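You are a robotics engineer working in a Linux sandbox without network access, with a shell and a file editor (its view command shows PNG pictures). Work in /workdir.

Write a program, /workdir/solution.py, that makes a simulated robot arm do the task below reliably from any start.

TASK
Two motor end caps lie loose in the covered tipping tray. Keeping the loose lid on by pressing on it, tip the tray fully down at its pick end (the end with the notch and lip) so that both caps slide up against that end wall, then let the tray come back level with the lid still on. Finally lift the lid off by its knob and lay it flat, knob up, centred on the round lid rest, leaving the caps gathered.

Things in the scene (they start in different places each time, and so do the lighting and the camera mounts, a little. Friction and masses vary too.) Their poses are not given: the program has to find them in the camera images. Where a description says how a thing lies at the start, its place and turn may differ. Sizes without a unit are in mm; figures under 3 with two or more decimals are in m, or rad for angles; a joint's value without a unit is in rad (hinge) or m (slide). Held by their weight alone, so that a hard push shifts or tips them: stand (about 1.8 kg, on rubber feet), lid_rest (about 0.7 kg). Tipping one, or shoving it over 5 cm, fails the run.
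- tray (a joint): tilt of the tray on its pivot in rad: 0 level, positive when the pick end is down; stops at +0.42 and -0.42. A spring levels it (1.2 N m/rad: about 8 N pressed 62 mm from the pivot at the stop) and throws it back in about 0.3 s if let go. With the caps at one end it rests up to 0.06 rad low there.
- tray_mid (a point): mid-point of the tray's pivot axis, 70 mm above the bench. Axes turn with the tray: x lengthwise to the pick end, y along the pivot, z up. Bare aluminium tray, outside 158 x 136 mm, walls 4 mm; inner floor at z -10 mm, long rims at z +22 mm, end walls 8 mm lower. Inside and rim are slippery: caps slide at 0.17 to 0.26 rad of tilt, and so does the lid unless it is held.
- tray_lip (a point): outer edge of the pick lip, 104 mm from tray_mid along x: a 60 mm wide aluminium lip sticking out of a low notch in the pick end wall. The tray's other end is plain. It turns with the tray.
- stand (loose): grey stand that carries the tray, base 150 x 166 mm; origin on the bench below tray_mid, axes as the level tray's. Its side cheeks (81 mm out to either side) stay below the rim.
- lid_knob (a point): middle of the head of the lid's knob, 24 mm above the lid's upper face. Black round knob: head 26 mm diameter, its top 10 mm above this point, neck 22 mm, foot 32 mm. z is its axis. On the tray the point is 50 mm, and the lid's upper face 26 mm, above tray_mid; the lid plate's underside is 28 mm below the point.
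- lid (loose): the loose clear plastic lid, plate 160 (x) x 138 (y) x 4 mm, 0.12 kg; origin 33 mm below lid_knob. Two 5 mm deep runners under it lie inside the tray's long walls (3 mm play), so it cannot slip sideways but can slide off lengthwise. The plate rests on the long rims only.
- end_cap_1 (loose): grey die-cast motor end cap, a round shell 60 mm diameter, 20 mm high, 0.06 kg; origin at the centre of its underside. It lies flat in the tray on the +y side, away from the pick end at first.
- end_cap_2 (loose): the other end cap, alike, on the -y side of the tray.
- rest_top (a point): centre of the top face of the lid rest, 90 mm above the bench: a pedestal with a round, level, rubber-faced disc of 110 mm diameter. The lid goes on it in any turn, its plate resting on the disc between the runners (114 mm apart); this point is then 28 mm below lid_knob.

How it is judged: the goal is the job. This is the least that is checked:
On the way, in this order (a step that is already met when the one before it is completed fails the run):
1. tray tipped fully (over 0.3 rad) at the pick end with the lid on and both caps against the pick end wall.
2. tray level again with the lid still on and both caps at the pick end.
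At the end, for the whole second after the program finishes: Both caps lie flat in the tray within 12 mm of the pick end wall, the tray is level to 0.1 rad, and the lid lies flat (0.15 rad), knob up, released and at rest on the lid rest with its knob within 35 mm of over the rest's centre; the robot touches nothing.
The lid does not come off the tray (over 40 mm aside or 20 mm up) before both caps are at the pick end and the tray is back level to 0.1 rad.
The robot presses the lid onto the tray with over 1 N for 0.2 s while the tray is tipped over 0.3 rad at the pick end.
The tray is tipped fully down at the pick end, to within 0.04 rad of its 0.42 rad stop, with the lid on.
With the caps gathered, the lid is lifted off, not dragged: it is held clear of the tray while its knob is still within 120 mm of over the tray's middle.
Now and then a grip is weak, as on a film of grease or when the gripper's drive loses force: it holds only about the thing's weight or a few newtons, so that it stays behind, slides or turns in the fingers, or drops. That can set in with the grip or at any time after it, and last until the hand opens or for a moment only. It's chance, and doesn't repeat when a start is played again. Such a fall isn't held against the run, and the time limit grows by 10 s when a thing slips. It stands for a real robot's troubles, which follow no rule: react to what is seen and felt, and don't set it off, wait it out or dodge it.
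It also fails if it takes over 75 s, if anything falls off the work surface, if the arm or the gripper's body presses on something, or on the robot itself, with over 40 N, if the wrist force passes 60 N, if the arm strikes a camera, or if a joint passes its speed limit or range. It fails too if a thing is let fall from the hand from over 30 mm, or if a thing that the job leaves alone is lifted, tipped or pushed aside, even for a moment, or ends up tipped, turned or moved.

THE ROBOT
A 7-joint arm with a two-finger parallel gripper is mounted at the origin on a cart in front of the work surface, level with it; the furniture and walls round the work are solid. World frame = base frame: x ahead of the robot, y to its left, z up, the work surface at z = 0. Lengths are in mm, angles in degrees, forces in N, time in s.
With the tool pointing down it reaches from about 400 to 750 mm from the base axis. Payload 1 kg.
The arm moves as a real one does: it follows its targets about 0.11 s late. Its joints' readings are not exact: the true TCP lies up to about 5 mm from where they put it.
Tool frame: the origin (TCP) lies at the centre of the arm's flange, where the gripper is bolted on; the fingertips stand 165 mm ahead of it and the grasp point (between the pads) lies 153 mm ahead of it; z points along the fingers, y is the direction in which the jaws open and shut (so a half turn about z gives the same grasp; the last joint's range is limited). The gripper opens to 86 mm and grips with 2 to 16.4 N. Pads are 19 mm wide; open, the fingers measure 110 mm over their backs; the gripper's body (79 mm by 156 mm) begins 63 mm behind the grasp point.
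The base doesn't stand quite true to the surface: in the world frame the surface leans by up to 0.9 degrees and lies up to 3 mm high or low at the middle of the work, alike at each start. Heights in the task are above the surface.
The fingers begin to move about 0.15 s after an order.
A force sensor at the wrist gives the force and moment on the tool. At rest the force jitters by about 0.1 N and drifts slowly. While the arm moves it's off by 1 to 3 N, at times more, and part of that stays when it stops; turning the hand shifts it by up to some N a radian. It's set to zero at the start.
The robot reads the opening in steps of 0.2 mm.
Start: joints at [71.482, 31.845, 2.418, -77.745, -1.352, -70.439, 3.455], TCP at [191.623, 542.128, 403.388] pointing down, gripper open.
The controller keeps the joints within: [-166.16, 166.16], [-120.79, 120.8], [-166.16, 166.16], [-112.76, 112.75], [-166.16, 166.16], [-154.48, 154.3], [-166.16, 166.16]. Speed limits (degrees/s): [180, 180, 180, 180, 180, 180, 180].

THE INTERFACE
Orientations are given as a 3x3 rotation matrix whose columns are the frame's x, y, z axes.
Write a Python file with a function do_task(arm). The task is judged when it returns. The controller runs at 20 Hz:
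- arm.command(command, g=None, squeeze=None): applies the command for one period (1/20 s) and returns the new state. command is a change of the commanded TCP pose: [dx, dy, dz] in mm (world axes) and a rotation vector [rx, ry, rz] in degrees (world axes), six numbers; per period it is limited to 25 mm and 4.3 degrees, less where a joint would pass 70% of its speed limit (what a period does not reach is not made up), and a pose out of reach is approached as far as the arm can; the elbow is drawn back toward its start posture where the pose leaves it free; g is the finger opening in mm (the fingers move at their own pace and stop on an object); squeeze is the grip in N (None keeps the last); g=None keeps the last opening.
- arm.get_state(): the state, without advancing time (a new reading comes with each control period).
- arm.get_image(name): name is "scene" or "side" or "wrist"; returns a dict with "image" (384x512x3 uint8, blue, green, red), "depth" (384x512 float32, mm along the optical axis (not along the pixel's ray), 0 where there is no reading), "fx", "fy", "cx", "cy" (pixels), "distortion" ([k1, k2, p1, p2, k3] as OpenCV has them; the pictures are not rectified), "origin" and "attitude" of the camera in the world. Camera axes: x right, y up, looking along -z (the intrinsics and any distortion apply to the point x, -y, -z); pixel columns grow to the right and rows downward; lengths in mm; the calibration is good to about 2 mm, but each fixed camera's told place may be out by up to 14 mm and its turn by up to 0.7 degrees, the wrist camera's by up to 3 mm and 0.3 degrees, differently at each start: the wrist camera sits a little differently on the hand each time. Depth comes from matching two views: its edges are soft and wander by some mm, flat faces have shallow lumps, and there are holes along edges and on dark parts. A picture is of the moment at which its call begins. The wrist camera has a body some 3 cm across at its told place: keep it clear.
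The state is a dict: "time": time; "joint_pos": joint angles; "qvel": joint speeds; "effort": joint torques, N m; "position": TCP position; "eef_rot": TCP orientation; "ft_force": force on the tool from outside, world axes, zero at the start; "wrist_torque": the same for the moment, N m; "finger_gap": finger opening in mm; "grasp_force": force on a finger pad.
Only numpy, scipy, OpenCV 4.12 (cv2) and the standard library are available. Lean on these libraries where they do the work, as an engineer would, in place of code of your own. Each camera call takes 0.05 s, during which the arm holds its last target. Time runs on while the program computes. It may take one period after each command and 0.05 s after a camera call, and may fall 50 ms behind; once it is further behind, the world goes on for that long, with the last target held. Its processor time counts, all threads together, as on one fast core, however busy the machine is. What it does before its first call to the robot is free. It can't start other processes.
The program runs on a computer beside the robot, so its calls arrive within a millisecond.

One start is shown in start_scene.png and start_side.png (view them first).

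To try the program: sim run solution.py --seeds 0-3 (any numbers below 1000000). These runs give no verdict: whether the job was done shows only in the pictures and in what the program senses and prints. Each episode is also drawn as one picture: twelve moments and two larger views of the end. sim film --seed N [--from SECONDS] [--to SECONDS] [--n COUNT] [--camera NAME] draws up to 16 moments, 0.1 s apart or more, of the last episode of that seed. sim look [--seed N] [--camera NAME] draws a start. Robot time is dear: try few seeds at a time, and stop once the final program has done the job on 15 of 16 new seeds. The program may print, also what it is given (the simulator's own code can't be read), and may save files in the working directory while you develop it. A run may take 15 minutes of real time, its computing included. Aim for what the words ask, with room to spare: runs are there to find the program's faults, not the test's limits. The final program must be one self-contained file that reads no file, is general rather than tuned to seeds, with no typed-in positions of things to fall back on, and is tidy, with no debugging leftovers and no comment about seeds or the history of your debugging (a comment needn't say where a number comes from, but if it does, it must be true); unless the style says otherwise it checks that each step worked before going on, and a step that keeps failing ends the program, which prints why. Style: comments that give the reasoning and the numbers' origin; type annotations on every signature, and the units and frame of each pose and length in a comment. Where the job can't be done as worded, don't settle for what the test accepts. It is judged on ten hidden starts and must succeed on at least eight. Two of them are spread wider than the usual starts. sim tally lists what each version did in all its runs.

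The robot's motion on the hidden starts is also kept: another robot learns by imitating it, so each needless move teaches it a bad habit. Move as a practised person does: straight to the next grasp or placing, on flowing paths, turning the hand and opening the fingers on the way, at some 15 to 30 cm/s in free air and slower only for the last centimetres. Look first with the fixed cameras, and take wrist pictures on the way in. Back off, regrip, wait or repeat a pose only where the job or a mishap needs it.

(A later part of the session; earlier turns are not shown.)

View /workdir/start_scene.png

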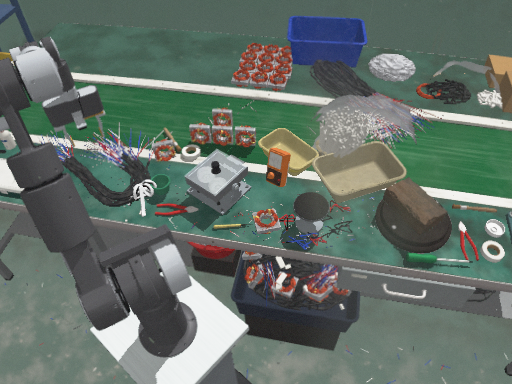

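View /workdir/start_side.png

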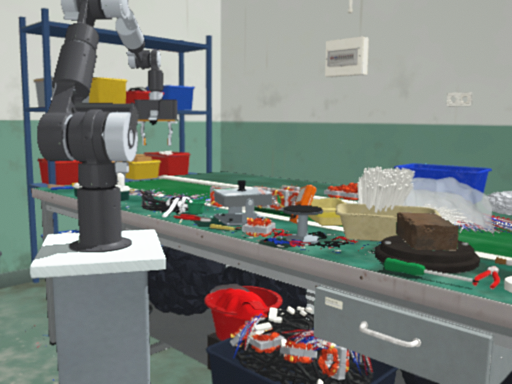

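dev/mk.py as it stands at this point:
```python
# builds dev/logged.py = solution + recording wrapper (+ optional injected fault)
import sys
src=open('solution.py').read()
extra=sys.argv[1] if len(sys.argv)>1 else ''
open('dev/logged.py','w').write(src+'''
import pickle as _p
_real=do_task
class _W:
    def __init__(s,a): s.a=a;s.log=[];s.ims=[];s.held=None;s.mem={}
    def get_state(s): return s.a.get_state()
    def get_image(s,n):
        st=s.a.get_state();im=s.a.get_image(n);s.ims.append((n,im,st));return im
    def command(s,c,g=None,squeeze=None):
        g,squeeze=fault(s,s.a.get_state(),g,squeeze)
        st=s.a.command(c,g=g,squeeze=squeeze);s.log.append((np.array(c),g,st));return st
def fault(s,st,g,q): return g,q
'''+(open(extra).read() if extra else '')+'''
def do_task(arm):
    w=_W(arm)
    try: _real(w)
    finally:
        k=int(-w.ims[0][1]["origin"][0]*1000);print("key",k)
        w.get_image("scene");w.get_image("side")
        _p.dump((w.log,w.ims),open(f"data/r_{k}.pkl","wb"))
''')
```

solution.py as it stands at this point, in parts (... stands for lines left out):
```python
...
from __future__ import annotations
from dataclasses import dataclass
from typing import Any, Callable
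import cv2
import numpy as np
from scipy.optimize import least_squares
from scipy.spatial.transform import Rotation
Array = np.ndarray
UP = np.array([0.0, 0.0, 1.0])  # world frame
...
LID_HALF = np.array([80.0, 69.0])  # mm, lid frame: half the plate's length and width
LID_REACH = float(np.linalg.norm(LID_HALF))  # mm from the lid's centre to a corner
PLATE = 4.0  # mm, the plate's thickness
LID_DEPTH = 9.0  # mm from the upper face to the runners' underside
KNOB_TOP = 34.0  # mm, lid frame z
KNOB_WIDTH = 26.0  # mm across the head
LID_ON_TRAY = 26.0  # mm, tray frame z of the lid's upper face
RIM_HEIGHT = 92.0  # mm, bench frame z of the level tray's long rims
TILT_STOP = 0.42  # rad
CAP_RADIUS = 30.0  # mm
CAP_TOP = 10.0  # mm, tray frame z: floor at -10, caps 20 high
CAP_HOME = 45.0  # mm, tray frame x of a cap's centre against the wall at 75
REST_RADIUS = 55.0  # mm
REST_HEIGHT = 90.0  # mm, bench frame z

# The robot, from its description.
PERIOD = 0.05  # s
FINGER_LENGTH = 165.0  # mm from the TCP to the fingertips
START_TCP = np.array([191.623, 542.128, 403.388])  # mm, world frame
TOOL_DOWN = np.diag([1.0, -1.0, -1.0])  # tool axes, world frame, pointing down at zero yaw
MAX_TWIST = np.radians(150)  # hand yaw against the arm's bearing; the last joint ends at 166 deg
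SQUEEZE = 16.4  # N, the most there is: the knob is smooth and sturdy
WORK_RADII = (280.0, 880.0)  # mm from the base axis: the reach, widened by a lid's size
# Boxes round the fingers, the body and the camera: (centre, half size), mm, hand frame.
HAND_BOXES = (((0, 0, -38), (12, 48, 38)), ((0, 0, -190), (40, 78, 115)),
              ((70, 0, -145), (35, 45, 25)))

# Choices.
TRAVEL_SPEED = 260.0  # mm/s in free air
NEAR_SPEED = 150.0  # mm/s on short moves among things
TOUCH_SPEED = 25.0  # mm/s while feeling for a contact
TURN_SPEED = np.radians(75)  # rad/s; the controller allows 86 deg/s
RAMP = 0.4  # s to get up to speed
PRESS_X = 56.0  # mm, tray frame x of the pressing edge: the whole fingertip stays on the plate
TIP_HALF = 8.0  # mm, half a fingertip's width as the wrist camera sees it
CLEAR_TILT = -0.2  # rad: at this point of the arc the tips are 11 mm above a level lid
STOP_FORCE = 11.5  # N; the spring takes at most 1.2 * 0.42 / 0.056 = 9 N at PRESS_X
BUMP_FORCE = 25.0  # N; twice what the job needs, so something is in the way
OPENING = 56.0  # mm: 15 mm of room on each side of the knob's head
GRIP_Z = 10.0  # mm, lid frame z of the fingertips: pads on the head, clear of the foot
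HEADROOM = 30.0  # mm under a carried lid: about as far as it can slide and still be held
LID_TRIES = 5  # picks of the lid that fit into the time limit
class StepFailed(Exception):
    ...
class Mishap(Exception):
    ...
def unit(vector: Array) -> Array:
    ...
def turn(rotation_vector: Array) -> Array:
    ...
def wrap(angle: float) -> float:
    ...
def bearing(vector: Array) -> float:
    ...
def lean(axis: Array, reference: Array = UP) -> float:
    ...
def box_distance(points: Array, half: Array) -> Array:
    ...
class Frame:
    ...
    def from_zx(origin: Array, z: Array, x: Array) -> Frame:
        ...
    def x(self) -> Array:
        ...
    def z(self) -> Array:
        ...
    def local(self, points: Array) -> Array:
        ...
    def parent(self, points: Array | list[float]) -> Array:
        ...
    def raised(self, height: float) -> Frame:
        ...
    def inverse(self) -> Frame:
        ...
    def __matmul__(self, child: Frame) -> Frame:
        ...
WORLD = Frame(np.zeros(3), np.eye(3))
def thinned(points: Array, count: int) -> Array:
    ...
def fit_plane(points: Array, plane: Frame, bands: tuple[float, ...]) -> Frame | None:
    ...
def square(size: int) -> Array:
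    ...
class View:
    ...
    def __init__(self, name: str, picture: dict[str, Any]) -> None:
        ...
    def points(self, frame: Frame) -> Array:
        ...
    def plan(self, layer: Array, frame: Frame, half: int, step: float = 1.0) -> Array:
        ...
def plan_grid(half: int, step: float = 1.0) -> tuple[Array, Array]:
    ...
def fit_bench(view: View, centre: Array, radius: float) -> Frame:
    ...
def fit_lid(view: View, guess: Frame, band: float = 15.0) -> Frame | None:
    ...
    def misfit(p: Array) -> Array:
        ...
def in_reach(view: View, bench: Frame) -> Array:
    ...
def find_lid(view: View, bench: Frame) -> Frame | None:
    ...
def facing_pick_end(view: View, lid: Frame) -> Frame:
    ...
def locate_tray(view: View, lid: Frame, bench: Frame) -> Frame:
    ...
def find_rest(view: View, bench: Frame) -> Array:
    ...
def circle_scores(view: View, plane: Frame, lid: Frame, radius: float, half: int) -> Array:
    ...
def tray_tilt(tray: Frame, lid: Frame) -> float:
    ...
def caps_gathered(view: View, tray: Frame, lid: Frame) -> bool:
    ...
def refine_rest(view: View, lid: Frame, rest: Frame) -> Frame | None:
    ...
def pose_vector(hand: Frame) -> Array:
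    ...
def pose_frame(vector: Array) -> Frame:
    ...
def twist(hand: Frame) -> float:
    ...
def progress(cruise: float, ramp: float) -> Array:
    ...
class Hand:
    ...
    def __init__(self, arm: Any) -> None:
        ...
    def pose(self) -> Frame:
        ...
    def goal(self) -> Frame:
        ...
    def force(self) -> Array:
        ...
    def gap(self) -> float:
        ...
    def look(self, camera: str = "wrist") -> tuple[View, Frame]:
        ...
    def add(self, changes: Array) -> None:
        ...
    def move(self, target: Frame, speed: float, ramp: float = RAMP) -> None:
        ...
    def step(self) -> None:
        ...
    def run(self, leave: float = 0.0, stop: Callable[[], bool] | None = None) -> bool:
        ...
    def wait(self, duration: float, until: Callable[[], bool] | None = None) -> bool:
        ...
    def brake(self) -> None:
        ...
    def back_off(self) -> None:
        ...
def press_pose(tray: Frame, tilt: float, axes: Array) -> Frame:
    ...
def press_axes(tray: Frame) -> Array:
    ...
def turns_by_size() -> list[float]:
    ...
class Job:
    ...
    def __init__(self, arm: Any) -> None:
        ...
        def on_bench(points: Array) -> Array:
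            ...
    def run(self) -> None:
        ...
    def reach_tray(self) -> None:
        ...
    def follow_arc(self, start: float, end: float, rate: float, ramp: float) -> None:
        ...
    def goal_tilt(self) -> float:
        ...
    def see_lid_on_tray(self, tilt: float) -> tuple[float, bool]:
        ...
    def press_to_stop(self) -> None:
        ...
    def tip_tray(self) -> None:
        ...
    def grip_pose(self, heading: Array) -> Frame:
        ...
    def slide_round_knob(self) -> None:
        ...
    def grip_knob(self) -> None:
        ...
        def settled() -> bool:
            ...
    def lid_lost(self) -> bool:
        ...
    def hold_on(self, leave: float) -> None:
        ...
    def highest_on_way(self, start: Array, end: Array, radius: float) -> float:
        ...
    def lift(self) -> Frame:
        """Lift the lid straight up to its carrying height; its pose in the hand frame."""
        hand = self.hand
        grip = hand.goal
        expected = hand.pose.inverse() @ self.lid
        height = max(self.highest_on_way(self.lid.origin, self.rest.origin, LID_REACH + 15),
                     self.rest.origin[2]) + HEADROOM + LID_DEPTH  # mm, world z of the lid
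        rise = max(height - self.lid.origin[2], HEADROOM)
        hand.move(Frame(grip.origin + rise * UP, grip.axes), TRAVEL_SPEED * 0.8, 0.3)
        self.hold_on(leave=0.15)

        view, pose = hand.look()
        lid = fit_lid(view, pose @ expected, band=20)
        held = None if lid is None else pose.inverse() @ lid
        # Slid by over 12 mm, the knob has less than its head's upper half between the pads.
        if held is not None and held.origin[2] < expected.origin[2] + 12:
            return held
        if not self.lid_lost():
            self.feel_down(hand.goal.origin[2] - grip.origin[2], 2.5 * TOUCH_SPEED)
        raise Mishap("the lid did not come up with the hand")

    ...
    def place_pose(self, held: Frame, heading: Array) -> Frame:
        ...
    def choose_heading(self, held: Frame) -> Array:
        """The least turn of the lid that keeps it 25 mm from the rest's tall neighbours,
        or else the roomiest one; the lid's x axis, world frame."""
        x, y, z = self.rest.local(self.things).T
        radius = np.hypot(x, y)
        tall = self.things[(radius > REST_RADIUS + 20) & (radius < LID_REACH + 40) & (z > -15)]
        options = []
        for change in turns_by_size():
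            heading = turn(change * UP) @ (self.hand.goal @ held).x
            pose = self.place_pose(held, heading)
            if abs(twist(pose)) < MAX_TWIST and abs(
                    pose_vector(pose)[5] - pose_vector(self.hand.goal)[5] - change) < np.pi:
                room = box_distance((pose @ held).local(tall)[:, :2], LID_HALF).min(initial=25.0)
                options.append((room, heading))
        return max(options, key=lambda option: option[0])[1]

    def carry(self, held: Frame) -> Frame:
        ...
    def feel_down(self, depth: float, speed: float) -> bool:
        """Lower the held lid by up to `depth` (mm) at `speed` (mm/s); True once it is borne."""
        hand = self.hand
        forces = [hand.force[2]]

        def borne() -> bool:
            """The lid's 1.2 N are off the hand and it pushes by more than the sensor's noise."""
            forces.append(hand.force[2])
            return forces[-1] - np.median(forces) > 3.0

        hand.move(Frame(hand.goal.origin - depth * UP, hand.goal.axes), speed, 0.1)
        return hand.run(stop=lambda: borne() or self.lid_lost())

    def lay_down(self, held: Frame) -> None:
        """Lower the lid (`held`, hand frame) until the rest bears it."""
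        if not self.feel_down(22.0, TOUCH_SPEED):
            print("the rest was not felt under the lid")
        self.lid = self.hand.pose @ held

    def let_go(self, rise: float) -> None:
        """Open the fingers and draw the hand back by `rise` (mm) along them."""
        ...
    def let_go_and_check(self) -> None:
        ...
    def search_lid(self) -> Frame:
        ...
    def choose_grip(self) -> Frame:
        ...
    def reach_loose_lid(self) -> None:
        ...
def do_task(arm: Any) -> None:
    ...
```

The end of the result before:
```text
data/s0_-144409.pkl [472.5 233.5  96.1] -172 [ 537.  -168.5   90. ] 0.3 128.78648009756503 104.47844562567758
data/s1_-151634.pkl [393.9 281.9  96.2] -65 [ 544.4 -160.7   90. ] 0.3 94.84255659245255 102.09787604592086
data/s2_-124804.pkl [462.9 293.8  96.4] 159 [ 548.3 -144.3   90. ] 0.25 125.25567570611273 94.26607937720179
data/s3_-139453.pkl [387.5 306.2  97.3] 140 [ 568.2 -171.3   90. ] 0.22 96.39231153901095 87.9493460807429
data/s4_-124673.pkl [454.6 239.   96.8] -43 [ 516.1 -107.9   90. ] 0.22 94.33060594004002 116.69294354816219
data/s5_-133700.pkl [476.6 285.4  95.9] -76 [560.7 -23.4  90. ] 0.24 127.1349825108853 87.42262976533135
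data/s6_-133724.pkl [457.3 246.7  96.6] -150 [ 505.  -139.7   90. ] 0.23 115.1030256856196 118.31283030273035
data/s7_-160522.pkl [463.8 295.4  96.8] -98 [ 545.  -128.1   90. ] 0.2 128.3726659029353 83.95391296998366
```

```bash
cd /workdir; cat > dev/show.py <<'E'
import sys,pickle; sys.path.insert(0,'.')
from solution import *
np.set_printoptions(precision=1,suppress=True,linewidth=200)
log,ims=pickle.load(open(f'data/r_{sys.argv[1]}.pkl','rb'))
t0,t1,k=map(float,sys.argv[2:5])
p=START_TCP.copy()
for i,(c,g,s) in enumerate(log):
    p=p+c[:3]
    if t0<=s['time']<=t1 and i%int(k)==0: print(f"{s['time']:.2f}",s['position']+165*s['eef_rot'][:,2],'err',s['position']-p,'v',round(np.linalg.norm(c[:3])*20),'F',s['ft_force'],'M',np.round(s['wrist_torque']*100),g,round(s['finger_gap'],1),round(s['grasp_force'],1))
W=[cv2.putText(i['image'].copy(),f"{s['time']:.2f}",(5,20),0,.7,(0,255,255),2) for n,i,s in ims[1:]]
W+=[W[0]*0]*(-len(W)%4)
cv2.imwrite('pics/r.png',np.vstack([np.hstack(W[i:i+4]) for i in range(0,len(W),4)]))
E
python3 dev/mk.py; sim run dev/logged.py --seeds 0; python3 dev/show.py 144409 0 30 2
```

View /workdir/pics/r.png

```text
seed 0: ran (12.92 s, 0.12 s of it while the program computed)
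  peaks (forces smoothed over 0.04 s; joint_speed as a share of its limit): {'wrist_N': 15.05, 'joint_speed': 0.16}
  printed:
    done: the lid lies 1.6 mm off centre, tilted 0.008 rad
    key 144409
seed 0 drawn, picture: /workdir/pics/film_12_0.png
1 run
0.22 [190.  541.9 232. ] err [-0.7  1.5 -6.4] v 2 F [-0.4 -0.   0.3] M [-1.  1. -0.] 0.0 85.5 0.0
0.32 [190.2 542.1 232.4] err [-2.7  4.6 -5.4] v 56 F [-0.2 -0.2  1. ] M [-1. -0.  1.] 0.0 85.5 0.0
0.42 [191.  542.2 232.7] err [-9.4 14.1 -3.5] v 150 F [-0.8  1.4  0.4] M [11.  2.  1.] 0.0 74.2 0.0
0.52 [198.7 531.3 233.7] err [-14.2  20.    0.3] v 231 F [-0.7  1.3  0.1] M [6. 5. 0.] 0.0 56.9 0.0
0.62 [213.1 512.8 232.2] err [-14.5  21.8   2.1] v 252 F [-0.6  0.7  0.1] M [ 2. -1.  0.] 0.0 38.9 0.0
0.72 [227.3 492.8 229.4] err [-14.7  22.2   2.6] v 252 F [-0.7 -0.2  0.1] M [ 2. -1.  0.] 0.0 20.6 0.0
0.82 [242.  472.4 226.4] err [-14.4  22.1   3. ] v 252 F [-1.2  0.3  1.2] M [ 1. -1. -1.] 0.0 4.2 0.0
0.92 [256.5 452.  223.2] err [-14.3  22.1   3.1] v 252 F [-0.  -0.4 -0.7] M [-1. -1. -0.] 0.0 0.5 0.0
1.02 [271.  431.7 220.1] err [-14.3  22.1   3.3] v 252 F [1.2 0.4 0.4] M [ 0. -2.  1.] 0.0 0.5 0.0
1.12 [285.4 410.9 216.7] err [-14.2  21.7   3.3] v 252 F [-0.4  0.8  0.3] M [ 1. -1.  0.] 0.0 0.5 0.0
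1.22 [300.1 389.7 213.5] err [-13.9  20.9   3.4] v 252 F [ 1.5  0.3 -0.4] M [-1. -3. -0.] 0.0 0.5 0.0
1.32 [314.5 369.4 210.3] err [-13.8  20.9   3.5] v 252 F [-0.8  0.3 -0.2] M [ 1. -2.  0.] 0.0 0.5 0.0
1.42 [328.9 349.  207.1] err [-13.8  20.9   3.6] v 252 F [-0.1  0.2 -0.6] M [ 0. -2. -0.] 0.0 0.5 0.0
1.52 [343.3 328.6 204.1] err [-13.9  20.8   4. ] v 252 F [0.9 0.9 0.2] M [-1. -2.  1.] 0.0 0.5 0.0
1.62 [358.  308.5 202.5] err [-14.   20.6   5.7] v 252 F [0.4 0.7 1. ] M [-2. -4. -1.] 0.0 0.5 0.0
1.72 [372.7 288.4 201.2] err [-14.1  20.4   7.7] v 252 F [1.  1.1 0.5] M [-2. -3. -0.] 0.0 0.5 0.0
1.82 [387.  268.  197.9] err [-13.6  19.5   7.6] v 231 F [ 0.4  0.1 -0.3] M [-2. -3. -1.] 0.0 0.5 0.0
1.92 [400.5 248.3 194.4] err [-10.   14.    8.2] v 156 F [ 1.9 -0.5  0.9] M [-5. -6. -1.] 0.0 0.5 0.0
2.02 [410.7 233.9 190.2] err [-4.5  6.1 10.7] v 94 F [ 0.8 -1.   0.8] M [-7. -5.  0.] 0.0 0.5 0.0
2.12 [415.5 227.3 182.7] err [-0.4  0.6 13.1] v 105 F [ 0.3 -0.5  1. ] M [-4. -3.  0.] 0.0 0.5 0.0
2.27 [415.1 223.6 166.7] err [ 0.3 -2.2  8.5] v 114 F [-0.  -0.4  0.2] M [-5.  0. -0.] 0.0 0.5 0.0
2.37 [415.8 226.5 159.2] err [-0.7 -1.7 12.2] v 116 F [ 0.4 -0.1  0.5] M [-1. -4.  0.] 0.0 0.5 0.0
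2.47 [416.2 227.8 147.3] err [-2.9 -4.5 11.3] v 126 F [ 0.3 -0.5  0.4] M [-5. -0. -1.] 0.0 0.5 0.0
2.57 [419.1 232.7 135.6] err [-3.1 -4.2 10.7] v 120 F [ 1.2 -0.2  1. ] M [-0. -7. -1.] 0.0 0.5 0.0
2.67 [420.9 236.5 123.8] err [-2.1 -2.1  8.3] v 89 F [ 0.4 -0.1 -0.1] M [-1. -2. -0.] 0.0 0.5 0.0
2.77 [423.7 239.2 115.2] err [0.3 0.3 5.5] v 47 F [ 1.5  0.8 -0.3] M [ 1. -6. -0.] 0.0 0.5 0.0
2.87 [423.3 238.8 109.6] err [1.  0.1 2.8] v 29 F [ 0.4 -0.8  0.3] M [-3. -3. -1.] 0.0 0.5 0.0
2.97 [422.8 238.7 106.8] err [2.2 0.2 3.2] v 40 F [ 1.1 -0.   0.9] M [-1. -5. -1.] 0.0 0.5 0.0
3.07 [420.9 238.6 104. ] err [2.3 0.3 3.8] v 41 F [1.2 0.2 0.4] M [-1. -5. -1.] 0.0 0.5 0.0
3.17 [418.9 237.8 100.3] err [ 2.2 -0.2  3.9] v 41 F [ 0.6 -0.5 -0. ] M [-2. -4. -2.] 0.0 0.5 0.0
3.27 [417.1 237.4  96.6] err [ 2.  -0.3  4.1] v 41 F [ 0.7 -0.6  2.2] M [-9.  0. -1.] 0.0 0.5 0.6
3.37 [415.7 237.2  93.1] err [ 1.9 -0.4  4.5] v 41 F [-0.2 -1.1  3.4] M [-8.  6. -1.] 0.0 0.5 1.5
3.47 [414.4 237.   89.3] err [ 1.6 -0.4  4.6] v 41 F [-0.7 -0.2  5. ] M [-6. 11.  0.] 0.0 0.5 2.2
3.57 [413.3 236.8  85.3] err [ 1.3 -0.4  4.7] v 41 F [-0.7 -1.1  5.9] M [-11.  12.  -0.] 0.0 0.5 2.8
3.67 [412.5 236.7  81.4] err [ 1.  -0.4  4.4] v 33 F [-0.7 -1.2  6.6] M [-19.  14.  -1.] 0.0 0.5 3.3
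3.77 [412.  236.7  78. ] err [ 0.6 -0.3  3.1] v 19 F [-0.3 -1.6  7. ] M [-26.   9.  -2.] 0.0 0.5 3.4
3.87 [411.3 236.9  75.8] err [ 0.1 -0.   2.2] v 12 F [-0.6 -1.5  6.9] M [-23.  16.  -2.] 0.0 0.5 3.3
3.97 [410.8 237.2  74.2] err [-0.2  0.2  1.9] v 12 F [-1.1 -1.3  6.6] M [-23.  19.  -2.] 0.0 0.5 3.2
4.07 [410.5 237.3  73. ] err [-0.4  0.4  1.9] v 12 F [-1.2 -1.1  7.4] M [-22.  23.  -1.] 0.0 0.5 3.3
4.17 [410.4 237.3  71.8] err [-0.5  0.4  1.9] v 12 F [-1.3 -1.3  7.3] M [-20.  25.  -1.] 0.0 0.5 3.5
4.27 [410.3 237.4  70.8] err [-0.5  0.4  2.1] v 12 F [-1.8 -1.2 10.7] M [-21.  38.  -2.] 0.0 0.5 5.2
4.37 [410.4 237.4  70.6] err [-0.5  0.4  2. ] v 0 F [-2.9 -1.2 13.9] M [-24.  56.  -1.] 0.0 0.5 7.0
4.47 [410.4 237.4  70.6] err [-0.5  0.4  2. ] v 0 F [-3.  -1.4 14.1] M [-27.  59.  -1.] 0.0 0.5 7.1
4.62 [410.4 237.4  70.6] err [-0.5  0.4  1.5] v 9 F [-3.1 -1.6 14.2] M [-27.  59.  -2.] 0.0 0.5 7.2
4.72 [410.4 237.4  70.6] err [-0.5  0.4 -1.2] v 33 F [-3.1 -1.4 14.3] M [-27.  59.  -2.] 0.0 0.5 7.2
4.82 [410.1 237.4  70.6] err [-0.7  0.4 -5.4] v 42 F [-1.3 -0.8 11.5] M [-13.  33.  -2.] 0.0 0.5 5.6
4.92 [407.  236.7  70.8] err [-3.   0.1 -9.4] v 42 F [-0.9 -0.2  5. ] M [-3. 22. -1.] 0.0 0.5 2.6
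5.02 [406.8 236.7  74.2] err [ -3.8  -0.1 -10.1] v 42 F [-0.3 -0.5  4.1] M [-2. 11. -0.] 0.0 0.5 2.1
5.12 [407.2 236.8  78.5] err [-4.2  0.  -9.9] v 42 F [-1.1 -1.   2.6] M [-16.  17.   0.] 0.0 0.5 1.4
5.22 [409.1 238.3  84. ] err [-4.1  0.9 -8.3] v 42 F [-0.1 -1.4  2. ] M [-10.  14.  -1.] 0.0 0.5 0.7
5.32 [412.6 240.1  89.8] err [-3.2  2.  -6.5] v 42 F [ 1.1 -0.  -0.5] M [-1. -5. -1.] 0.0 0.5 0.0
5.42 [415.2 239.4  94.9] err [-2.8  1.1 -5.1] v 42 F [ 0.3 -0.1 -0. ] M [-3. -3. -0.] 0.0 0.5 0.0
5.52 [417.6 239.1  99.3] err [-2.6  0.5 -4.3] v 42 F [ 0.3 -0.8  0.7] M [-3. -3. -0.] 0.0 0.5 0.0
5.62 [420.2 238.8 103.3] err [-2.3 -0.  -3.4] v 33 F [0.1 0.1 0.5] M [-1. -2.  0.] 0.0 0.5 0.0
5.72 [422.9 238.1 106.6] err [-0.7 -0.7 -1.3] v 9 F [ 1.1 -0.9  0.7] M [-2. -5.  0.] 56.0 0.5 0.0
5.87 [424.2 236.8 108.2] err [ 0.5 -1.8  0.3] v 0 F [ 0.8 -0.2  0.5] M [-2. -4. -1.] 56.0 4.3 0.0
5.97 [424.3 236.7 108.3] err [ 0.6 -1.8  0.3] v 0 F [ 0.9 -0.4  0.7] M [-2. -4. -1.] 56.0 20.2 0.0
6.07 [424.  237.9 108.2] err [-0.5 -1.   0.3] v 17 F [0.6 0.2 0.4] M [-1. -3. -0.] 56.0 38.1 0.0
6.17 [424.6 238.4 108.2] err [-5.5 -1.5  0.5] v 71 F [-0.1 -0.2  0.1] M [-2. -0. -1.] 56.0 52.9 0.0
6.27 [432.3 240.5 110.8] err [-10.1  -2.    3.6] v 112 F [-1.1 -0.9  0.6] M [-4.  2. -0.] 56.0 55.7 0.0
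6.37 [446.2 243.4 110.8] err [-10.4  -1.8   4.1] v 112 F [ 0.5 -0.5  0.5] M [-2. -2. -0.] 56.0 55.9 0.0
6.47 [458.9 245.2 108.5] err [-8.2 -1.6  2.2] v 72 F [ 0.  -0.5  0.5] M [-2. -1. -0.] 56.0 56.1 0.0
6.57 [468.7 246.6 107. ] err [-3.1 -1.   0.8] v 17 F [ 0.4 -0.7  0.1] M [-3. -2. -0.] 56.0 56.1 0.0
6.67 [472.  247.1 106.3] err [-0.4 -0.5  0.1] v 0 F [ 1.  -0.1  0.4] M [-2. -1.  0.] 0.0 56.1 0.0
6.77 [472.4 247.6 106.2] err [-0.1 -0.1 -0.1] v 0 F [ 0.4 -0.1  0.4] M [-1.  2.  0.] 0.0 52.1 0.0
6.87 [472.7 247.9 105.8] err [ 0.2  0.3 -0.4] v 0 F [0.2 0.1 0.4] M [-2.  3. -0.] 0.0 36.3 0.0
6.97 [473.2 248.  105.8] err [ 0.6  0.4 -0.5] v 0 F [-0.1 -0.2  1.5] M [-5.  6.  3.] 0.0 25.3 16.4
7.07 [473.5 248.2 105.8] err [ 0.9  0.6 -0.6] v 3 F [-0.7 -0.4  3.5] M [-9. 15.  2.] 0.0 25.3 16.4
7.17 [473.8 248.3 105.8] err [ 1.2  0.7 -5.9] v 76 F [-0.4 -0.2  3. ] M [-13.  14.   3.] 0.0 25.3 16.4
7.27 [471.2 247.1 109. ] err [ -0.4  -0.1 -17.8] v 174 F [ 0.6  0.6 -2. ] M [ 1. -0. -1.] 0.0 25.3 16.4
7.37 [468.7 245.8 123.4] err [ -2.2  -1.  -23.5] v 204 F [ 0.5 -0.2 -1.1] M [-3.  6. -1.] 0.0 25.3 16.4
7.47 [470.7 246.4 144.5] err [ -1.2  -0.8 -21.2] v 174 F [ 0.5  0.4 -0.5] M [-4. -1. -0.] 0.0 25.3 16.4
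7.62 [472.2 247.4 169.1] err [-0.7 -0.3 -6.8] v 76 F [ 1.  -0.1  0.4] M [-2. -3. -1.] 0.0 25.3 16.4
7.72 [470.9 246.7 173.5] err [-1.9  3.1 -4.1] v 57 F [ 0.3  0.2 -1.1] M [-3.  6. -1.] 0.0 25.3 16.4
7.82 [472.3 243.8 176.1] err [-3.2 12.5 -1.5] v 153 F [ 0.6  0.9 -0.7] M [ 4.  3. -0.] 0.0 25.3 16.4
7.92 [477.5 233.5 178.1] err [-2.9 23.2  0.5] v 234 F [1.3 2.2 0.3] M [ 5. -7. -1.] 0.0 25.3 16.4
8.02 [480.  213.  178.1] err [-4.3 27.8  0.5] v 255 F [-0.3 -0.2 -1.1] M [ 3.  7. -0.] 0.0 25.3 16.4
8.12 [485.  186.1 178.3] err [-3.7 26.5  0.7] v 255 F [ 0.1 -0.4 -0.1] M [-6.  1. -1.] 0.0 25.3 16.4
8.22 [489.8 161.2 178.4] err [-3.5 26.7  0.8] v 255 F [-0.2  0.5 -0.3] M [-2.  2. -0.] 0.0 25.3 16.4
8.32 [495.1 136.  178.5] err [-3.1 26.6  0.8] v 255 F [ 0.6 -0.9 -0.4] M [-3. -1. -0.] 0.0 25.3 16.4
8.42 [499.3 110.5 178.8] err [-3.4 26.3  1.2] v 255 F [ 0.1 -0.7 -0. ] M [-3. -0. -1.] 0.0 25.3 16.4
8.52 [501.8  84.8 179.1] err [-5.  25.8  1.5] v 255 F [ 0.1  0.2 -0.6] M [-5. -1. -2.] 0.0 25.3 16.4
8.62 [505.3  59.2 180.3] err [-6.2 25.4  2.7] v 255 F [ 0.7 -1.9 -1.1] M [-6.  1. -1.] 0.0 25.3 16.4
8.72 [510.   34.3 180.5] err [-6.  25.6  2.9] v 255 F [ 0.9 -0.9  0.5] M [-4. -1. -1.] 0.0 25.3 16.4
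8.82 [514.3   9.1 180.5] err [-6.  25.7  2.8] v 255 F [ 0.5 -0.  -1.7] M [-2.  0.  0.] 0.0 25.3 16.4
8.92 [518.8 -16.1 180.4] err [-6.  25.8  2.8] v 255 F [ 0.1 -0.6  0.2] M [-5. -1. -0.] 0.0 25.3 16.4
9.02 [523.3 -41.2 180.4] err [-5.9 25.9  2.7] v 255 F [ 0.1 -0.8 -0.3] M [-4.  1.  0.] 0.0 25.3 16.4
9.12 [527.7 -66.4 180.3] err [-5.9 25.9  2.7] v 255 F [-0.1 -1.2  0.2] M [-4. -2. -1.] 0.0 25.3 16.4
9.22 [532.  -92.  180.3] err [-6.  25.5  2.7] v 253 F [-0.1 -1.6 -1.6] M [-4. -1. -1.] 0.0 25.3 16.4
9.32 [ 536.  -117.9  180.4] err [-5.7 21.1  2.8] v 199 F [ 0.8 -0.8 -0.9] M [-4. -3. -0.] 0.0 25.3 16.4
9.42 [ 538.7 -141.   180.4] err [-5.  10.9  3. ] v 103 F [ 0.6 -2.1  0. ] M [-13.  -3.  -1.] 0.0 25.3 16.4
9.52 [ 540.6 -154.8  179.8] err [-3.6  1.2  7.5] v 76 F [ 0.1 -2.  -0.4] M [-17.  -0.  -1.] 0.0 25.3 16.4
9.62 [ 542.3 -156.4  174. ] err [-1.5 -0.7 14.6] v 142 F [ 0.  -1.1 -0.1] M [-4. 10. -1.] 0.0 25.3 16.4
9.77 [ 544.7 -154.1  155.5] err [ 1.   1.2 10.7] v 146 F [-0.3 -0.1 -1.4] M [-1.  5. -1.] 0.0 25.3 16.4
9.87 [ 545.5 -155.3  145.6] err [ 0.6  2.1 15.5] v 148 F [ 0.5 -1.   0.2] M [-6. -6. -1.] 0.0 25.3 16.4
9.97 [ 545.4 -156.1  130.6] err [-0.4  3.9 12.4] v 111 F [-1.  -0.4 -1.6] M [-4.  1. -0.] 0.0 25.3 16.4
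10.07 [ 545.5 -158.8  117.6] err [-0.7  2.1  5. ] v 38 F [ 0.8 -0.3 -1.9] M [-5. -3. -1.] 0.0 25.3 16.4
10.17 [ 546.1 -161.2  112.1] err [-0.4 -0.4  1.9] v 24 F [ 0.5 -0.6 -1. ] M [-8. -2. -1.] 0.0 25.3 16.4
10.27 [ 547.4 -161.1  110.4] err [ 0.3 -0.3  2.7] v 24 F [ 0.5 -1.1 -0.7] M [-7. -5. -1.] 0.0 25.3 16.4
10.37 [ 547.5 -160.6  108.2] err [0.3 0.1 2.9] v 24 F [ 0.5 -1.2 -0.5] M [-5. -2. -1.] 0.0 25.3 16.4
10.47 [ 547.2 -160.8  105.6] err [0.1 0.  2.7] v 24 F [ 0.9 -0.4 -0.7] M [-4. -3. -1.] 0.0 25.3 16.4
10.57 [ 547.7 -161.1  104.6] err [ 0.4 -0.2  2.9] v 0 F [-0.2 -0.2  5.5] M [-2. 18. -2.] 56.0 25.3 16.4
10.67 [ 548.1 -161.5  104.5] err [ 0.7 -0.4  2.9] v 0 F [-0.8  0.6 10.9] M [12. 32. -1.] 56.0 25.3 16.4
10.77 [ 546.6 -160.5  100.5] err [-0.1  0.1 -1.1] v 0 F [-0.5 -0.8 -0.2] M [-2.  1. -1.] 56.0 36.5 0.0
10.87 [ 547.5 -161.   101.4] err [ 0.4 -0.1 -1.5] v 22 F [ 0.9 -1.   1.5] M [-6. -8. -0.] 56.0 52.1 0.0
10.97 [ 546.1 -160.7  100. ] err [ -0.1  -0.  -10.4] v 94 F [ 0.6 -0.7 -0.5] M [-6. -3. -1.] 56.0 55.5 0.0
11.07 [ 542.5 -159.7  105.4] err [ -2.1   0.7 -18.8] v 147 F [ 0.3 -0.7 -1. ] M [-4.  2. -1.] 56.0 55.9 0.0
11.17 [ 543.4 -160.3  120.5] err [ -1.8   0.3 -18.7] v 150 F [-0.5 -0.5 -0.4] M [-6. -3. -1.] 56.0 56.1 0.0
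11.27 [ 545.4 -161.   137.9] err [ -0.8   0.  -15. ] v 128 F [ 0.  -0.9  1.2] M [-5. -2. -1.] 56.0 56.1 0.0
11.37 [ 545.4 -161.   151.3] err [-0.9  0.  -9.1] v 56 F [ 0.  -1.2  0.8] M [-5. -1. -1.] 56.0 56.1 0.0
11.47 [ 546.5 -161.4  159.7] err [-0.3 -0.1 -1.9] v 3 F [ 0.6 -1.1  0.4] M [-5. -3. -1.] 56.0 56.1 0.0
```

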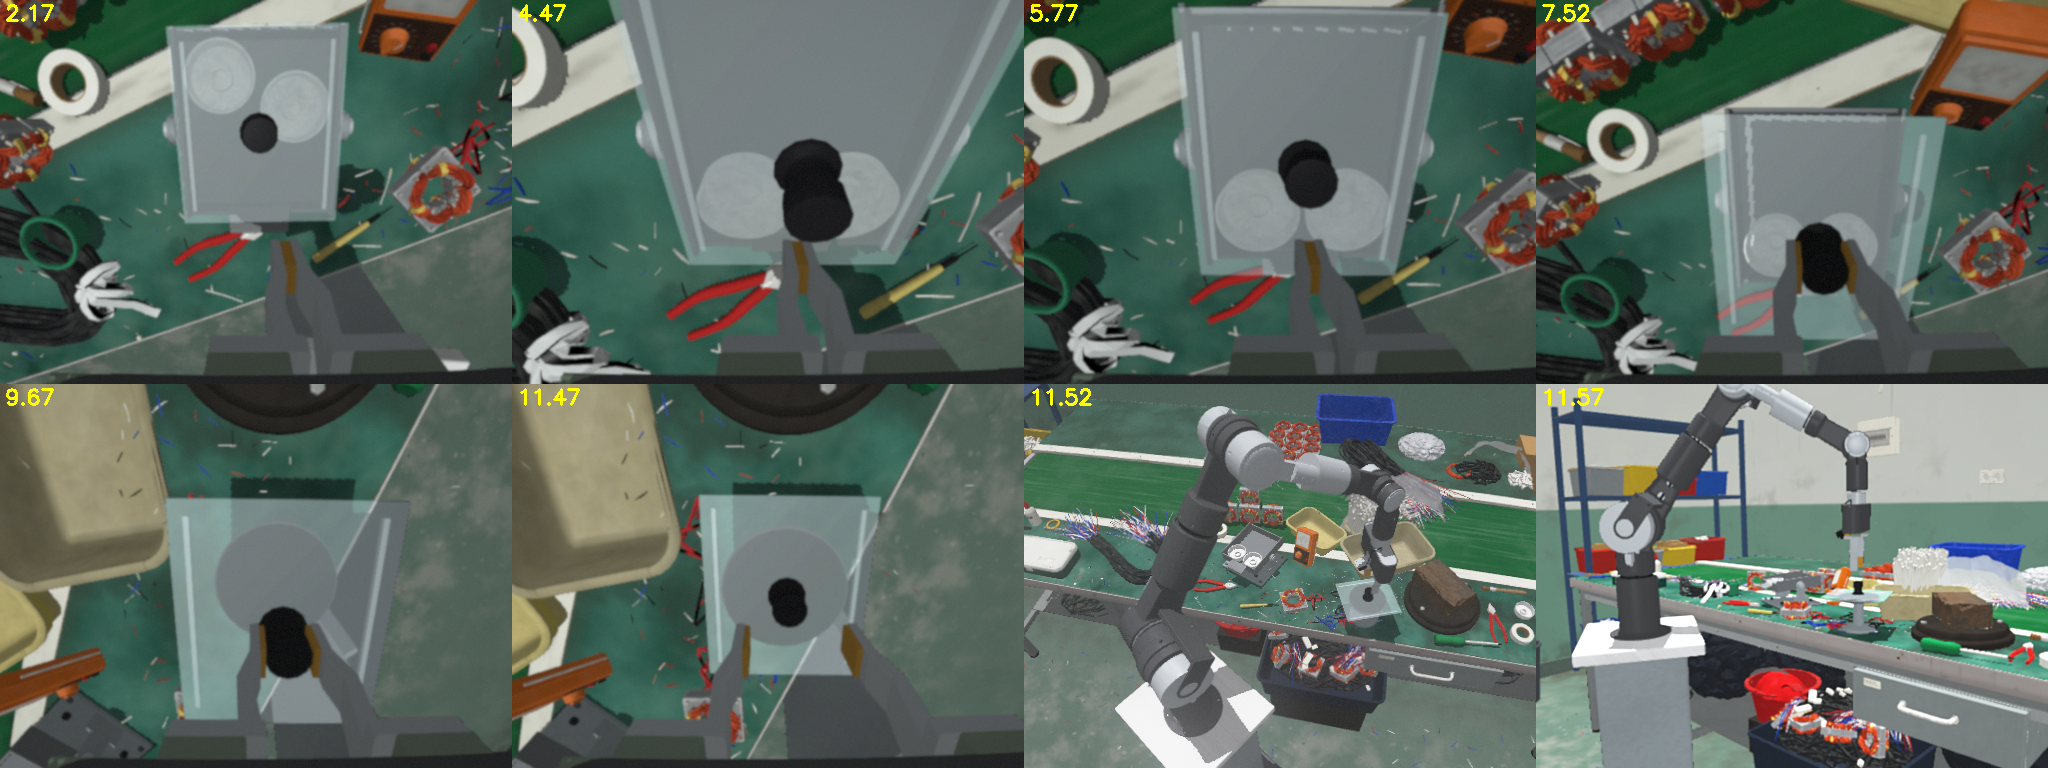

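```bash
cd /workdir; python3 - <<'E'
s=open('solution.py').read()
s=s.replace('''        hand.move(Frame(hand.goal.origin - depth * UP, hand.goal.axes), speed, 0.1)
        return hand.run(stop=lambda: borne() or self.lid_lost())
''','''        hand.move(Frame(hand.goal.origin - depth * UP, hand.goal.axes), speed, 0.1)
        stopped = hand.run(stop=lambda: borne() or self.lid_lost())
        if stopped:  # take back the target's lead, or the arm goes on to press ever harder
            hand.add(np.array([[0.0, 0.0, speed * LAG, 0.0, 0.0, 0.0]]))
        return stopped
''')
s=s.replace("PERIOD = 0.05  # s\n","PERIOD = 0.05  # s\nLAG = 0.11  # s by which the arm follows its target\n")
s=s.replace("TOUCH_SPEED = 25.0","TOUCH_SPEED = 20.0").replace("2.5 * TOUCH_SPEED","3 * TOUCH_SPEED")
s=s.replace("(z > -15)]","(z > -12)]")
open('solution.py','w').write(s)
m=open('dev/mk.py').read()
m=m.replace("def fault(s,st","""_cs=circle_scores
def circle_scores(view,plane,lid,radius,half):
    sc=_cs(view,plane,lid,radius,half);x,y=plan_grid(half);o=[]
    for m,sg in ([((abs(y-k)<10)&(abs(x)<53),1) for k in(32,-32)] if radius<40 else [(np.hypot(x,y)<20,-1)]):
        b=(sg*sc[m]).argmax();far=np.hypot(x[m]-x[m][b],y[m]-y[m][b])>7
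        o.append("%.2f@(%d,%d) 2nd %.2f"%(sg*sc[m][b],x[m][b],y[m][b],(sg*sc[m])[far].max()))
    print("  circ",radius,*o);return sc
_tt=tray_tilt
def tray_tilt(tray,lid):
    t=_tt(tray,lid);T=Frame.from_zx(tray.origin,lid.z,tray.x);print("  tilt %.3f lid"%t,T.local(lid.origin).round(1));return t
def fault(s,st""")
open('dev/mk.py','w').write(m)
E
python3 dev/mk.py; sim run dev/logged.py --seeds 1-7
```

```text
seed 1: ran (12.97 s, 0.07 s of it while the program computed)
  peaks (forces smoothed over 0.04 s; joint_speed as a share of its limit): {'wrist_N': 23.4, 'joint_speed': 0.21}
  printed:
      tilt 0.425 lid [-0.6  0.2 26.4]
      circ 30.0 0.38@(47,33) 2nd 0.19 0.37@(47,-34) 2nd 0.24
      tilt 0.068 lid [ 0.4  2.3 26. ]
      circ 30.0 0.46@(47,32) 2nd 0.25 0.59@(47,-32) 2nd 0.28
      circ 55.0 0.35@(3,1) 2nd 0.25
    done: the lid lies 0.6 mm off centre, tilted 0.007 rad
    key 124804
seed 2: ran (13.41 s, 0.11 s of it while the program computed)
  peaks (forces smoothed over 0.04 s; joint_speed as a share of its limit): {'wrist_N': 13.6, 'joint_speed': 0.34}
  printed:
      tilt 0.422 lid [11.6  1.3 26.2]
      circ 30.0 0.30@(46,33) 2nd 0.20 0.36@(47,-34) 2nd 0.28
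      tilt 0.073 lid [ 3.  -2.9 25.9]
      circ 30.0 0.38@(46,33) 2nd 0.26 0.50@(46,-32) 2nd 0.34
      circ 55.0 0.35@(4,-3) 2nd 0.24
    done: the lid lies 0.6 mm off centre, tilted 0.005 rad
    key 151634
seed 3: ran (13.42 s, 0.07 s of it while the program computed)
  peaks (forces smoothed over 0.04 s; joint_speed as a share of its limit): {'wrist_N': 19.85, 'joint_speed': 0.28}
  printed:
      tilt 0.424 lid [ 1.3 -0.4 25.7]
      circ 30.0 0.30@(45,32) 2nd 0.18 0.37@(45,-30) 2nd 0.28
      tilt 0.071 lid [-1.6  2.6 25.9]
      circ 30.0 0.49@(45,32) 2nd 0.21 0.55@(45,-32) 2nd 0.28
      circ 55.0 0.35@(1,-3) 2nd 0.23
    done: the lid lies 1.1 mm off centre, tilted 0.005 rad
    key 139453
seed 4: ran (12.37 s, 0.07 s of it while the program computed)
  peaks (forces smoothed over 0.04 s; joint_speed as a share of its limit): {'wrist_N': 18.12, 'joint_speed': 0.17}
  printed:
      tilt 0.421 lid [ 3.   0.7 26.5]
      circ 30.0 0.40@(46,33) 2nd 0.20 0.37@(48,-33) 2nd 0.25
      tilt 0.070 lid [ 2.3 -0.6 26.1]
      circ 30.0 0.29@(47,33) 2nd 0.22 0.40@(47,-32) 2nd 0.30
      circ 55.0 0.34@(0,-4) 2nd 0.21
    done: the lid lies 0.4 mm off centre, tilted 0.002 rad
    key 133724
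seed 5: ran (12.92 s, 0.07 s of it while the program computed)
  peaks (forces smoothed over 0.04 s; joint_speed as a share of its limit): {'wrist_N': 14.58, 'joint_speed': 0.27}
  printed:
      tilt 0.423 lid [ 5.5  2.  26.2]
      circ 30.0 0.37@(47,34) 2nd 0.18 0.42@(47,-33) 2nd 0.27
      tilt 0.065 lid [ 1.  -1.9 25.8]
      circ 30.0 0.38@(47,34) 2nd 0.26 0.50@(46,-31) 2nd 0.24
      circ 55.0 0.46@(2,-2) 2nd 0.35
    done: the lid lies 0.2 mm off centre, tilted 0.006 rad
    key 133700
seed 6: ran (13.69 s, 0.14 s of it while the program computed)
  peaks (forces smoothed over 0.04 s; joint_speed as a share of its limit): {'wrist_N': 14.73, 'joint_speed': 0.36}
  printed:
      tilt 0.419 lid [14.3  0.3 26.1]
      circ 30.0 0.31@(46,32) 2nd 0.20 0.33@(46,-33) 2nd 0.27
      tilt 0.068 lid [ 3.8 -3.  25.9]
      circ 30.0 0.38@(46,33) 2nd 0.25 0.49@(46,-32) 2nd 0.25
      circ 55.0 0.36@(3,-2) 2nd 0.17
    done: the lid lies 0.1 mm off centre, tilted 0.003 rad
    key 124673
seed 7: ran (13.31 s, 0.06 s of it while the program computed)
  peaks (forces smoothed over 0.04 s; joint_speed as a share of its limit): {'wrist_N': 16.46, 'joint_speed': 0.25}
  printed:
      tilt 0.424 lid [-0.3  0.4 26.1]
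      circ 30.0 0.31@(46,33) 2nd 0.19 0.31@(46,-36) 2nd 0.25
      tilt 0.075 lid [ 0.8 -1.3 25.9]
      circ 30.0 0.31@(46,33) 2nd 0.20 0.44@(46,-32) 2nd 0.32
      circ 55.0 0.36@(8,-5) 2nd 0.28
    done: the lid lies 0.8 mm off centre, tilted 0.009 rad
    key 160522
seed 1 drawn, picture: /workdir/pics/film_19_1.png
seed 2 drawn, picture: /workdir/pics/film_19_2.png
seed 3 drawn, picture: /workdir/pics/film_19_3.png
seed 4 drawn, picture: /workdir/pics/film_19_4.png
seed 5 drawn, picture: /workdir/pics/film_19_5.png
seed 6 drawn, picture: /workdir/pics/film_19_6.png
seed 7 drawn, picture: /workdir/pics/film_19_7.png
7 run
```

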